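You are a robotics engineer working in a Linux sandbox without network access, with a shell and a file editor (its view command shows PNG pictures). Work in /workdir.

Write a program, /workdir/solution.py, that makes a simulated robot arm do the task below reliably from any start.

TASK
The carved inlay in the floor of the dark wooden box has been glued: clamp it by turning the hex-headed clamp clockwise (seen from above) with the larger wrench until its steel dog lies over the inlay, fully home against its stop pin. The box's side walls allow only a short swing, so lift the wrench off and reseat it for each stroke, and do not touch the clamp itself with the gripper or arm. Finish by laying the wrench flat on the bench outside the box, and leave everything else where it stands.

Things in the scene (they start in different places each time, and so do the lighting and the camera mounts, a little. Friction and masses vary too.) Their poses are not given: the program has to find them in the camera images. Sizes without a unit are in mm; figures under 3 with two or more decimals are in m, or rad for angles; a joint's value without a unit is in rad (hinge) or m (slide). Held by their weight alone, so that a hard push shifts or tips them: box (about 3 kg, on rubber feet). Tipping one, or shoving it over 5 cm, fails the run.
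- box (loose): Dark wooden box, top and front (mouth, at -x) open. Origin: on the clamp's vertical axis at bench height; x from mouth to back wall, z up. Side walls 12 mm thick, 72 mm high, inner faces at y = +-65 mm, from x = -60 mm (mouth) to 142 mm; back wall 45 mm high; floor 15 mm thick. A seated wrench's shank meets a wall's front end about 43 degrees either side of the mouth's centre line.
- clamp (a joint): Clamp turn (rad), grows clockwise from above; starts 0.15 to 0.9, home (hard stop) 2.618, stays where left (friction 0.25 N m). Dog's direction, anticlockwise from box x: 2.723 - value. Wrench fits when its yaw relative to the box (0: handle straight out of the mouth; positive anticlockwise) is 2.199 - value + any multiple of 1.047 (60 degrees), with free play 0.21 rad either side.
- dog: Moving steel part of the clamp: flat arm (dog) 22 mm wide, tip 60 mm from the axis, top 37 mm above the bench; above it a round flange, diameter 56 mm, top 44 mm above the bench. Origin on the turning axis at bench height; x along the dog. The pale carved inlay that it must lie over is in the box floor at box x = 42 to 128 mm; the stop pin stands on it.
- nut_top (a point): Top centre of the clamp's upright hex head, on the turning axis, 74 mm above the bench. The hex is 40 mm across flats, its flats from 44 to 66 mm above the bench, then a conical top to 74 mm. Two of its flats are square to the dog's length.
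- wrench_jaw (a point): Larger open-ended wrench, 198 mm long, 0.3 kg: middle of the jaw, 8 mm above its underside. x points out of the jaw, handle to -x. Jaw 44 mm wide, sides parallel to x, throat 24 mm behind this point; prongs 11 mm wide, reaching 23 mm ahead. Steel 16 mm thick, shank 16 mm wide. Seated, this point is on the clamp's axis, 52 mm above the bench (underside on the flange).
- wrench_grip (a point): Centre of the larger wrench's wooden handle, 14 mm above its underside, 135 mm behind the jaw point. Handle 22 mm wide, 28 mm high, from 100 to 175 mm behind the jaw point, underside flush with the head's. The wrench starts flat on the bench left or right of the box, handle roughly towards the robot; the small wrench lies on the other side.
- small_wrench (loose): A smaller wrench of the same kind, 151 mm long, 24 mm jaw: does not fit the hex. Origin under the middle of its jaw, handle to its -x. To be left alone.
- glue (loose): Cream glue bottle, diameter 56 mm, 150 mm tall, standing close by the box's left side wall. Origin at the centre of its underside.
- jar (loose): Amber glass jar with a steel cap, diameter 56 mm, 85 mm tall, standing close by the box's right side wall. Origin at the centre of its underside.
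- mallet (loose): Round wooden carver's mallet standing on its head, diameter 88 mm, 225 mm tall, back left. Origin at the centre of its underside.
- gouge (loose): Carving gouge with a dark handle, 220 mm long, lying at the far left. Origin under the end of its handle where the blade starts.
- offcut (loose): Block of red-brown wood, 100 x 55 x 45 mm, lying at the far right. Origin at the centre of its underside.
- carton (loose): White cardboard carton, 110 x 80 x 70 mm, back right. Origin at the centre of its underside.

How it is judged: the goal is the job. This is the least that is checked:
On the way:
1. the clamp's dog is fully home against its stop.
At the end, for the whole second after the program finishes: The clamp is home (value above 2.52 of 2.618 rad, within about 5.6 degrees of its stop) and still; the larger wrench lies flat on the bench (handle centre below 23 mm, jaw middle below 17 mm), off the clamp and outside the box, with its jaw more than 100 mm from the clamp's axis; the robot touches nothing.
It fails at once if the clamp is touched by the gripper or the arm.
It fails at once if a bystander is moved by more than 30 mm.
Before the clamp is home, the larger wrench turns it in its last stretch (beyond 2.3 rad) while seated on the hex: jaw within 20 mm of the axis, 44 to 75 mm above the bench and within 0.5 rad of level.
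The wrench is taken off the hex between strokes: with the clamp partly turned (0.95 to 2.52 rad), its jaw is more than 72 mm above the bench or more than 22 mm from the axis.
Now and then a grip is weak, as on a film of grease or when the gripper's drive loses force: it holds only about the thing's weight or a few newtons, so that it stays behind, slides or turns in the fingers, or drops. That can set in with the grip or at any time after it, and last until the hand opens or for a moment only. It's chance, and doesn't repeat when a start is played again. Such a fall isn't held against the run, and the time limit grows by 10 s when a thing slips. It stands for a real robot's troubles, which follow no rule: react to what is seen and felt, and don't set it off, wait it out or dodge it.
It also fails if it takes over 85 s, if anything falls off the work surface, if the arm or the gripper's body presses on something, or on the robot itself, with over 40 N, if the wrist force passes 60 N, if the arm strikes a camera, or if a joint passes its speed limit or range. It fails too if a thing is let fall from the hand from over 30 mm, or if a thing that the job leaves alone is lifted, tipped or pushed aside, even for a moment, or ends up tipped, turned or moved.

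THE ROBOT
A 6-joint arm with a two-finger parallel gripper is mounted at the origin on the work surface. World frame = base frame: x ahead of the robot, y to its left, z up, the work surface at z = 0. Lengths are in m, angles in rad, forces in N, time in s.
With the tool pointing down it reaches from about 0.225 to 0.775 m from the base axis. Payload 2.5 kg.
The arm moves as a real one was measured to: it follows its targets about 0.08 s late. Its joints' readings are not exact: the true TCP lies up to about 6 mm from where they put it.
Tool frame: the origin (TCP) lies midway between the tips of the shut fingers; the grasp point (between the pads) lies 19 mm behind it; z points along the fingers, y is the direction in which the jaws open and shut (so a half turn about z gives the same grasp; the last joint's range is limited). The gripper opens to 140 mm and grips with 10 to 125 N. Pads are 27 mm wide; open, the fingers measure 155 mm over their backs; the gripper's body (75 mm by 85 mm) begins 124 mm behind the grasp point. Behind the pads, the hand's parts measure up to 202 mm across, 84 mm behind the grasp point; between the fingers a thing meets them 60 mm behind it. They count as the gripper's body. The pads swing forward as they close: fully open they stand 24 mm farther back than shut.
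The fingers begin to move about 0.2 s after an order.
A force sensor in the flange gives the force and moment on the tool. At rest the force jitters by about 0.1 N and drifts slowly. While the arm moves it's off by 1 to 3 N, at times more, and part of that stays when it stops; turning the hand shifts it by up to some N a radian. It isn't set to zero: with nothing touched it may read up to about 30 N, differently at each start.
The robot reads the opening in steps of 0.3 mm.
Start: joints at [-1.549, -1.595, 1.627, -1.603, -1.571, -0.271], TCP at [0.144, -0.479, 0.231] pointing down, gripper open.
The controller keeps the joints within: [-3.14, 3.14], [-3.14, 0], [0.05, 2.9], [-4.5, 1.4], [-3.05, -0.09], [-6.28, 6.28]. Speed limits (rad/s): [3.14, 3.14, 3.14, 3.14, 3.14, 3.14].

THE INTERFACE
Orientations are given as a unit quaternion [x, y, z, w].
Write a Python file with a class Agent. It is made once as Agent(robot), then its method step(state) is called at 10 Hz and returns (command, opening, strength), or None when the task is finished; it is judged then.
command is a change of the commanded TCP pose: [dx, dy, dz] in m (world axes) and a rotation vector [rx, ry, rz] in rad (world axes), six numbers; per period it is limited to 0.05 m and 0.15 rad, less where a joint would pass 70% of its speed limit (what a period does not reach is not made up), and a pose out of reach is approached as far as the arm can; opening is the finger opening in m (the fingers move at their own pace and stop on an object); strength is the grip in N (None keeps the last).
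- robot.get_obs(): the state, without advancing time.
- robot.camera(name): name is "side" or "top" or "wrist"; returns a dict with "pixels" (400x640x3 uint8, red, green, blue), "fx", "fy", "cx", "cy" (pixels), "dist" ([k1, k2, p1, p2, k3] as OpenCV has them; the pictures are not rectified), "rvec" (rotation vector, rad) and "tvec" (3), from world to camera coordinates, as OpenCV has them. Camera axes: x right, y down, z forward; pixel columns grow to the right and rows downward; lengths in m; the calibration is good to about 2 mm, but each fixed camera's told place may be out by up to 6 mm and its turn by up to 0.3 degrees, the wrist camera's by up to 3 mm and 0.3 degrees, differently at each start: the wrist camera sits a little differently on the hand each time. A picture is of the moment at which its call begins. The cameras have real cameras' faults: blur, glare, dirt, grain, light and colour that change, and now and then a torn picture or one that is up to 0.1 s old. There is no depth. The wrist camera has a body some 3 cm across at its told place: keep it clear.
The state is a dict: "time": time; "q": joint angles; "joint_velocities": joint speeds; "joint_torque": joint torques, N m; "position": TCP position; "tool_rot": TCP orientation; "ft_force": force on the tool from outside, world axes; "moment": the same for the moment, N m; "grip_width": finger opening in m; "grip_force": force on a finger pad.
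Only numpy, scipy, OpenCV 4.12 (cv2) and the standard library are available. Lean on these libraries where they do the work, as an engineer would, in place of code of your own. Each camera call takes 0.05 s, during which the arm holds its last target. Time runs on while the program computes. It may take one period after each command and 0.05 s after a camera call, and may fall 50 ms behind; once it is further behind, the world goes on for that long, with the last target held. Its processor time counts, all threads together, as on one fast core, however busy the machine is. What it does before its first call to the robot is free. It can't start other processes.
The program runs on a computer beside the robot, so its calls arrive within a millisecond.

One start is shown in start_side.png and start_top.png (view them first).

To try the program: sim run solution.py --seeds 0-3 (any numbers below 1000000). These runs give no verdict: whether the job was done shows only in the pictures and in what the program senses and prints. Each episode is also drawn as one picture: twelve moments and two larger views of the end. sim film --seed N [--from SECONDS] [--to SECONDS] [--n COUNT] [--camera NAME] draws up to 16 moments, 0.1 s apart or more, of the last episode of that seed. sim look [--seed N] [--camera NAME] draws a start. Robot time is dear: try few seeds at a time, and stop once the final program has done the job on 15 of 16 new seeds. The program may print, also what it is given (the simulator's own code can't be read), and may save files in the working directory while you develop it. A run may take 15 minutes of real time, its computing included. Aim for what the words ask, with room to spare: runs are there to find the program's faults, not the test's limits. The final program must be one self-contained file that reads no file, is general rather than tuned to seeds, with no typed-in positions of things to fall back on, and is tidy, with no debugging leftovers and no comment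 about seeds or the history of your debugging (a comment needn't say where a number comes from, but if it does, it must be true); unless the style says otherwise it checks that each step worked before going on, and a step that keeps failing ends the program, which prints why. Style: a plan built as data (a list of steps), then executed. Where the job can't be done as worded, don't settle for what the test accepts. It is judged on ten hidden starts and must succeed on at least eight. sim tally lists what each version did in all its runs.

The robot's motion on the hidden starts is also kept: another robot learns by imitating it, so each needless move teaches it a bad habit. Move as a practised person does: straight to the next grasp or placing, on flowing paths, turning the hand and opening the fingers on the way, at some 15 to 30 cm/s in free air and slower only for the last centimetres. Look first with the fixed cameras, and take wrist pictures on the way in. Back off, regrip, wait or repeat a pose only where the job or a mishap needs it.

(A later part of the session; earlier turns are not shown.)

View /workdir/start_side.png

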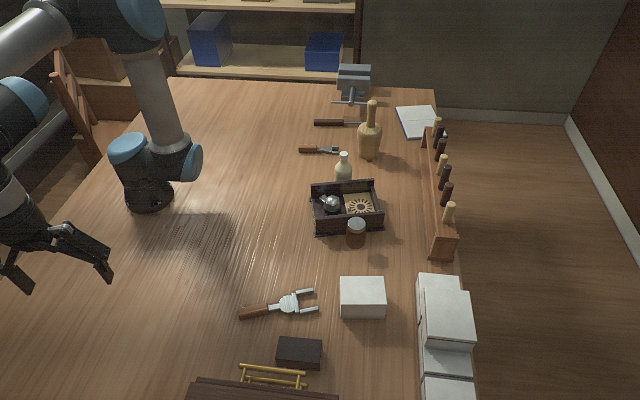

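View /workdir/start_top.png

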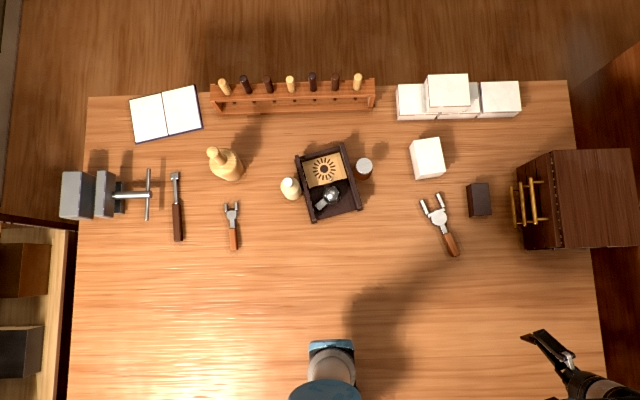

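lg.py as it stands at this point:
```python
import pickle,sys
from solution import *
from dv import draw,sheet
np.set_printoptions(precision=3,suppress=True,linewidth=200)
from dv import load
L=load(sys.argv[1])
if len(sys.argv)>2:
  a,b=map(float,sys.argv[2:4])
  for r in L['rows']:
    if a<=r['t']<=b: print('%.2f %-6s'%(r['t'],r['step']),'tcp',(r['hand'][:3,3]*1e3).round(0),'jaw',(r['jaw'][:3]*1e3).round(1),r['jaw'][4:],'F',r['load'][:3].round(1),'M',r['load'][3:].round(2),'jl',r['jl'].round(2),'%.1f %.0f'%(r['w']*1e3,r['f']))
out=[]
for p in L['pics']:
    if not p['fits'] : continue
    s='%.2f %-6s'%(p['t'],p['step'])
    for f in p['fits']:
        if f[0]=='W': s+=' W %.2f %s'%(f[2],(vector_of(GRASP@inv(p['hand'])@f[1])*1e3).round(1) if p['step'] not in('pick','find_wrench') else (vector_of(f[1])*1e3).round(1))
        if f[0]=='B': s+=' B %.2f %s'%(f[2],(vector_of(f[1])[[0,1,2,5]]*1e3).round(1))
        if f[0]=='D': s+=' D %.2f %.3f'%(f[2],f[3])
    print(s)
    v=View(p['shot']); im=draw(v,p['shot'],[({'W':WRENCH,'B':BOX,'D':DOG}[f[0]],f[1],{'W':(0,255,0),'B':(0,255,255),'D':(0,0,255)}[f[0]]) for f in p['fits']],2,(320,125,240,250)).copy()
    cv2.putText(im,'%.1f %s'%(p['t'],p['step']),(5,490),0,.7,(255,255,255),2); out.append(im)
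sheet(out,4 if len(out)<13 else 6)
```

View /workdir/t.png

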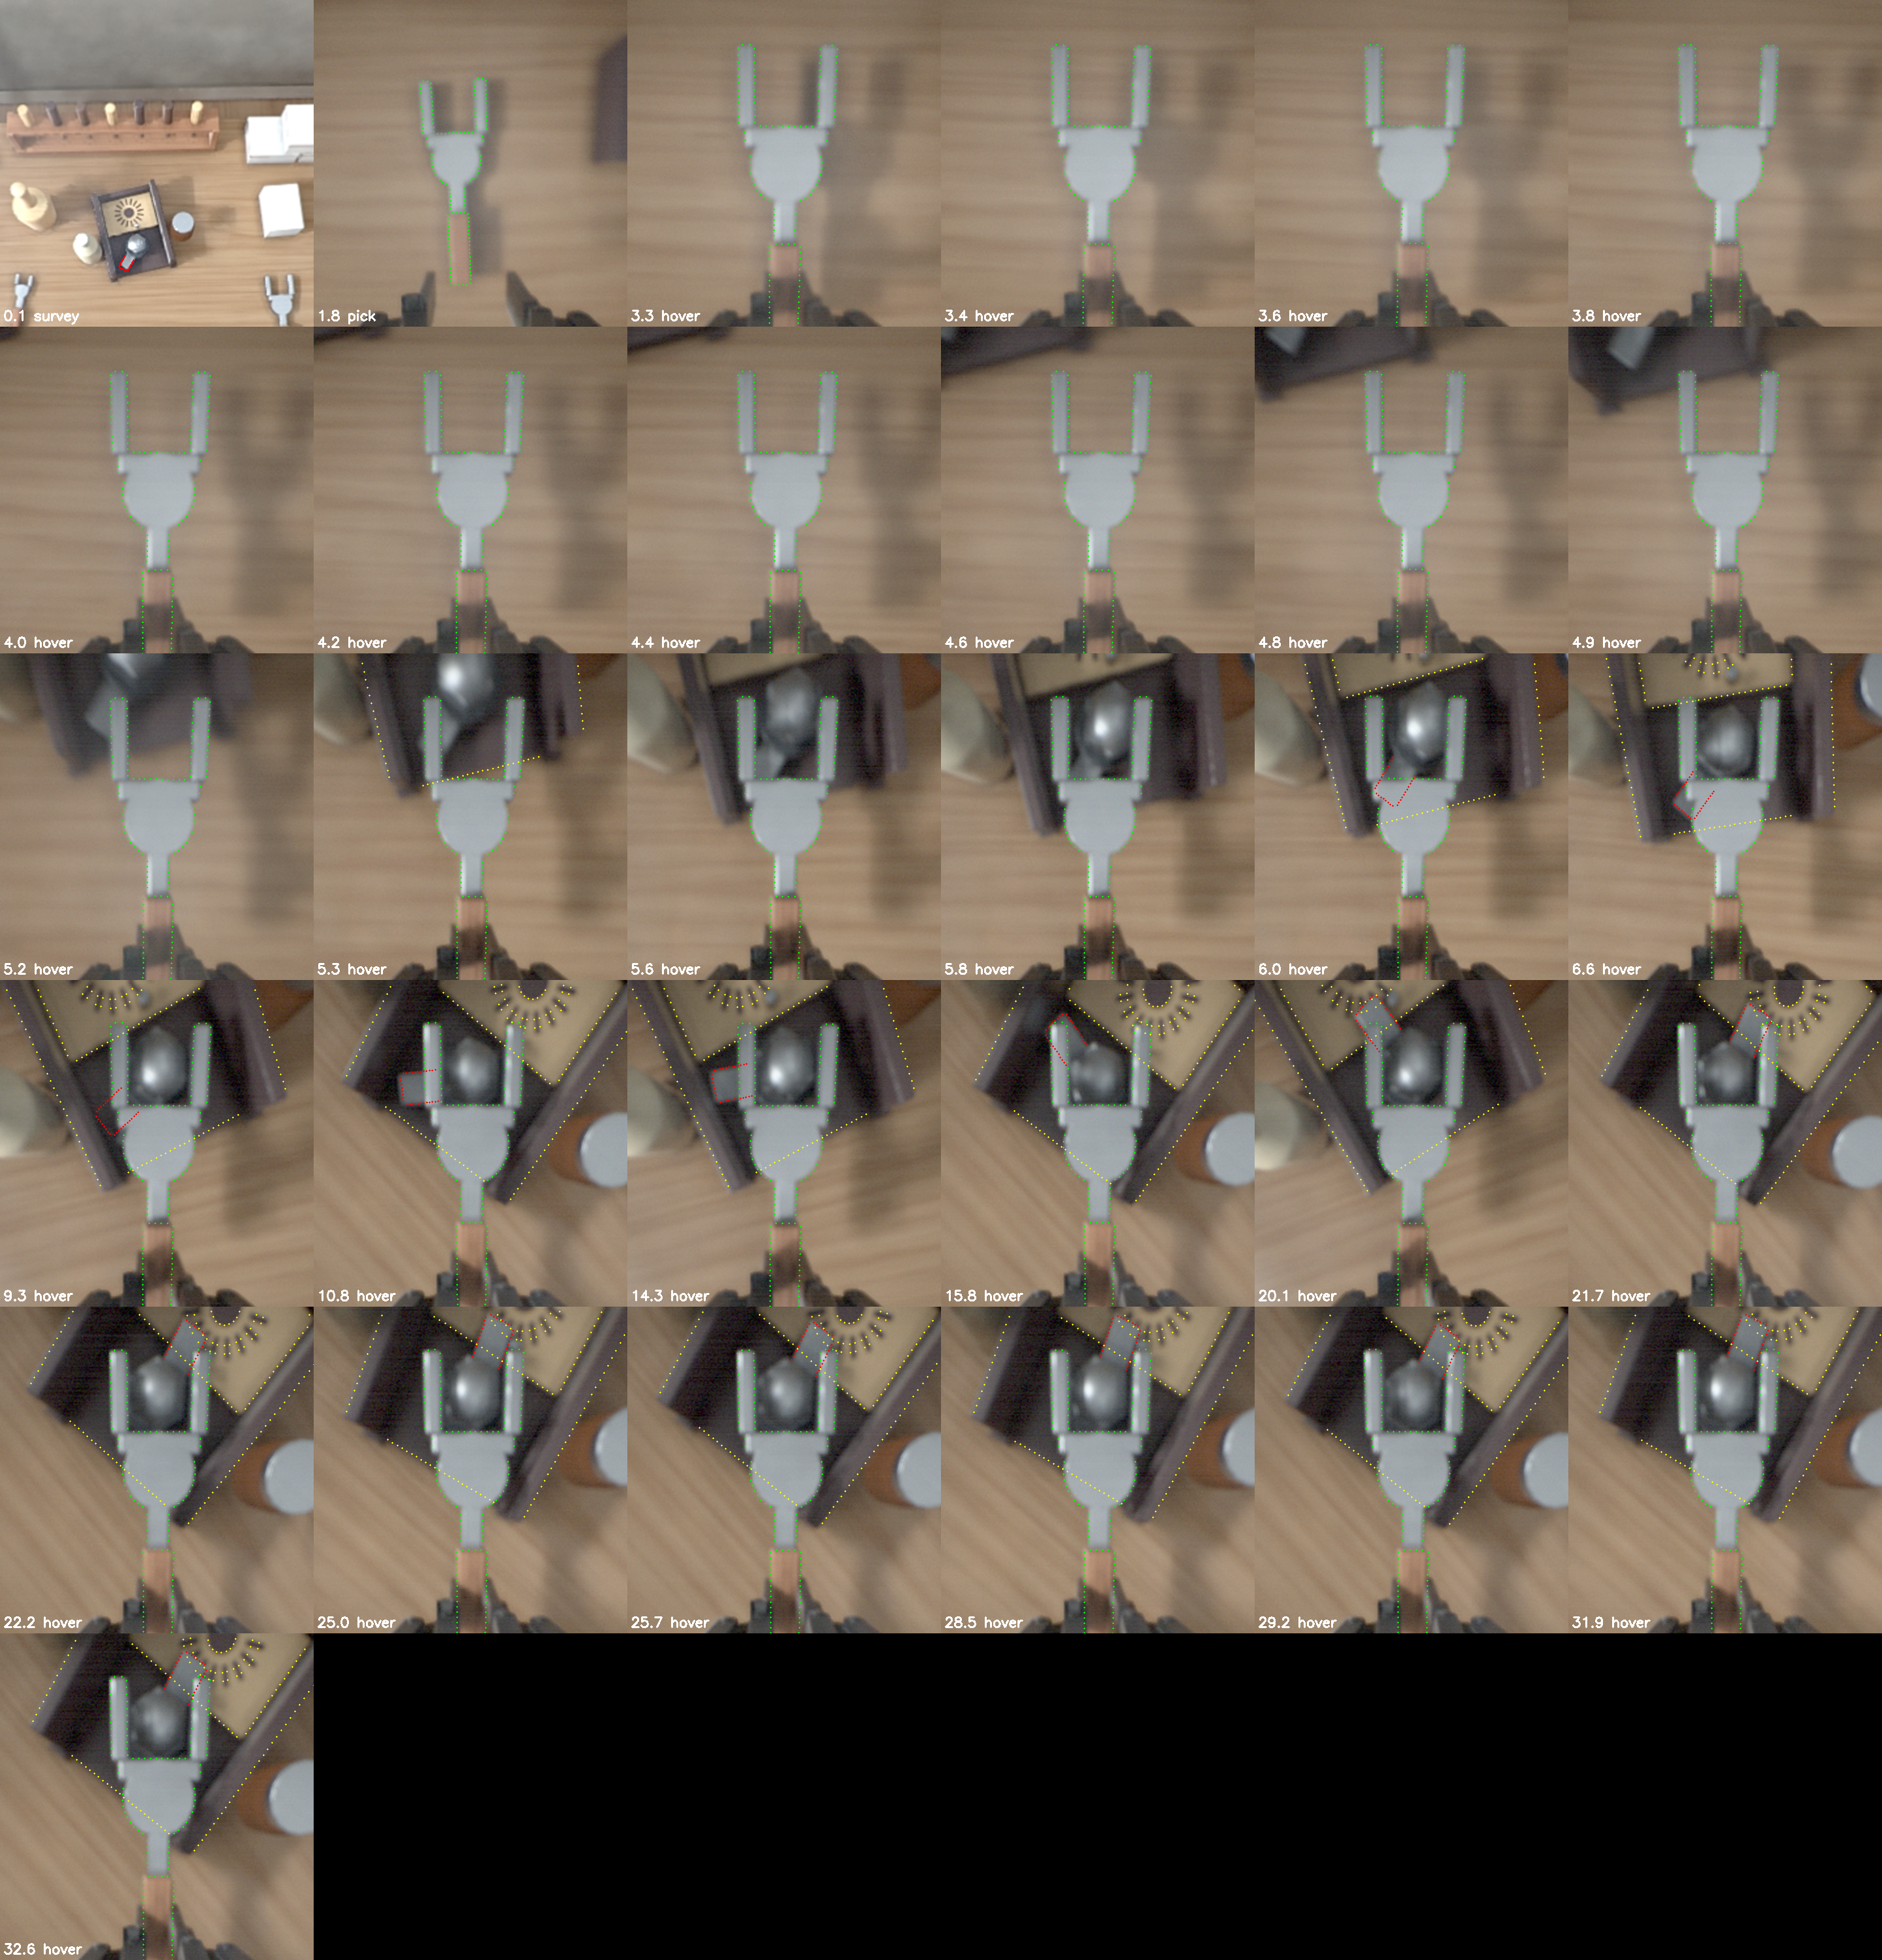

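```bash
cd /workdir; python3 lg.py 326873 22.8 28.2 | grep -E "turn" | grep tcp
```

```text
22.82 turn   tcp [549. -62.  60.] jaw [-3.4 -2.4 56.2] [0.001 0.679] F [-6.7 -7.3 -8.7] M [-0.07 -0.01 -0.15] jl [-0.05  1.87 -0.01] 17.2 99
22.92 turn   tcp [549. -61.  57.] jaw [-2.9 -2.4 53.9] [-0.     0.669] F [-5.  -6.8 -4.4] M [ 0.05 -0.83  0.  ] jl [0.44 7.92 0.08] 17.2 99
23.02 turn   tcp [545. -57.  58.] jaw [-2.7 -2.3 54. ] [-0.001  0.631] F [-4.  -7.1 -5.1] M [ 0.05 -0.84  0.01] jl [0.46 8.04 0.09] 17.2 99
23.12 turn   tcp [539. -52.  58.] jaw [-3.1 -1.9 54.6] [-0.001  0.579] F [-5.4 -6.6 -7.6] M [ 0.33 -0.64  0.05] jl [ 1.56  6.55 -0.02] 17.2 99
23.22 turn   tcp [535. -48.  59.] jaw [-3.4 -1.6 55.1] [-0.     0.538] F [-3.7 -8.6 -7.2] M [ 0.49 -0.47  0.1 ] jl [ 2.21  5.24 -0.06] 17.2 99
23.32 turn   tcp [532. -46.  59.] jaw [-3.5 -1.4 55.5] [-0.    0.51] F [-4.9 -6.7 -7.3] M [ 0.55 -0.36  0.13] jl [ 2.44  4.43 -0.06] 17.2 99
23.42 turn   tcp [530. -43.  59.] jaw [-3.7 -1.2 55.7] [-0.     0.489] F [-3.6 -7.  -8. ] M [ 0.56 -0.3   0.13] jl [ 2.47  4.   -0.06] 17.2 99
23.52 turn   tcp [528. -41.  60.] jaw [-3.8 -1.1 55.9] [0.    0.469] F [-3.6 -7.8 -9. ] M [ 0.54 -0.24  0.12] jl [ 2.42  3.53 -0.06] 17.2 99
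23.62 turn   tcp [526. -39.  60.] jaw [-4.  -0.9 56.1] [0.    0.449] F [-4.  -7.9 -8.5] M [ 0.56 -0.18  0.12] jl [ 2.49  3.13 -0.07] 17.2 99
23.72 turn   tcp [524. -37.  60.] jaw [-4.  -0.6 56.3] [0.    0.429] F [-4.5 -7.8 -9. ] M [ 0.52 -0.14  0.11] jl [ 2.33  2.82 -0.06] 17.2 99
23.82 turn   tcp [522. -34.  60.] jaw [-4.1 -0.6 56.4] [0.    0.409] F [-3.6 -9.5 -8.6] M [ 0.37 -0.12  0.11] jl [1.73 2.64 0.02] 17.2 99
23.92 turn   tcp [520. -32.  60.] jaw [-4.2 -0.4 56.5] [0.    0.389] F [-3.6 -9.1 -9.6] M [ 0.22 -0.09  0.13] jl [1.13 2.44 0.11] 17.2 99
24.02 turn   tcp [519. -30.  60.] jaw [-4.2 -0.3 56.6] [0.    0.369] F [ -2.9  -8.9 -10.1] M [ 0.07 -0.07  0.15] jl [0.54 2.29 0.22] 17.2 99
24.12 turn   tcp [517. -28.  60.] jaw [-4.2 -0.2 56.8] [0.    0.349] F [-2.  -9.7 -9.6] M [ 0.04 -0.18  0.14] jl [0.41 3.08 0.22] 17.2 98
24.22 turn   tcp [515. -25.  60.] jaw [-4.2 -0.1 56.8] [0.    0.329] F [-1.7 -9.4 -9.9] M [ 0.03 -0.27  0.14] jl [0.35 3.79 0.23] 17.2 98
24.32 turn   tcp [514. -23.  61.] jaw [-4.3 -0.1 57. ] [0.    0.309] F [ -2.1 -11.5  -9.9] M [-0.1  -0.09  0.2 ] jl [-0.16  2.44  0.36] 17.2 98
26.42 turn   tcp [545. -57.  59.] jaw [-3.5 -2.3 55.8] [0.001 0.636] F [-7.  -7.4 -8.9] M [-0.06  0.   -0.15] jl [-0.06  1.52  0.02] 17.2 99
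26.52 turn   tcp [544. -57.  57.] jaw [-3.1 -2.2 53.8] [-0.     0.626] F [-5.4 -7.9 -5.2] M [ 0.08 -0.72 -0.02] jl [0.51 6.85 0.07] 17.2 99
26.62 turn   tcp [540. -53.  57.] jaw [-2.9 -2.2 54. ] [-0.001  0.591] F [-4.4 -8.4 -6.2] M [-0.16 -0.82 -0.11] jl [-0.45  7.63  0.11] 17.2 99
26.72 turn   tcp [536. -49.  57.] jaw [-3.1 -1.9 54.4] [-0.001  0.548] F [-5.2 -7.  -6.5] M [ 0.14 -0.59 -0.03] jl [0.77 5.9  0.02] 17.2 99
26.82 turn   tcp [533. -46.  58.] jaw [-3.4 -1.7 54.9] [-0.001  0.517] F [-5.  -7.7 -7. ] M [ 0.27 -0.43  0.01] jl [ 1.26  4.74 -0.  ] 17.2 99
26.92 turn   tcp [530. -44.  58.] jaw [-3.5 -1.6 55.2] [-0.     0.495] F [-4.2 -7.4 -7.8] M [ 0.31 -0.34  0.03] jl [ 1.44  4.04 -0.  ] 17.2 99
27.02 turn   tcp [528. -42.  58.] jaw [-3.6 -1.4 55.5] [-0.     0.474] F [-3.6 -7.7 -7.6] M [ 0.37 -0.27  0.06] jl [ 1.66  3.56 -0.01] 17.2 99
27.12 turn   tcp [526. -39.  58.] jaw [-3.7 -1.3 55.6] [0.    0.454] F [-4.5 -8.1 -7.8] M [ 0.42 -0.21  0.07] jl [ 1.86  3.12 -0.03] 17.2 99
27.22 turn   tcp [524. -37.  59.] jaw [-3.9 -1.1 55.7] [0.    0.434] F [-3.6 -8.4 -8.4] M [ 0.46 -0.17  0.08] jl [ 2.04  2.78 -0.04] 17.2 99
27.32 turn   tcp [523. -35.  59.] jaw [-3.9 -0.9 55.9] [0.    0.414] F [-3.7 -8.2 -8.1] M [ 0.5  -0.13  0.1 ] jl [ 2.18  2.55 -0.04] 17.2 99
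27.42 turn   tcp [521. -33.  59.] jaw [-4.  -0.7 56. ] [0.    0.394] F [-3.  -8.1 -8.6] M [ 0.49 -0.11  0.1 ] jl [ 2.16  2.35 -0.03] 17.2 99
27.52 turn   tcp [519. -30.  59.] jaw [-4.1 -0.6 56.1] [0.    0.374] F [-3.4 -8.8 -8.3] M [ 0.36 -0.1   0.11] jl [1.61 2.29 0.05] 17.2 99
27.62 turn   tcp [518. -28.  59.] jaw [-4.1 -0.4 56.2] [0.    0.354] F [-2.7 -9.2 -8.6] M [ 0.18 -0.09  0.11] jl [0.9  2.19 0.15] 17.2 99
27.72 turn   tcp [516. -26.  59.] jaw [-4.1 -0.4 56.3] [0.    0.334] F [-2.3 -9.3 -9.3] M [ 0.02 -0.08  0.15] jl [0.29 2.17 0.27] 17.2 99
27.82 turn   tcp [515. -23.  59.] jaw [-4.1 -0.3 56.3] [0.    0.314] F [ -2.7 -10.2  -9.2] M [-0.1  -0.07  0.19] jl [-0.22  2.08  0.38] 17.2 98
```

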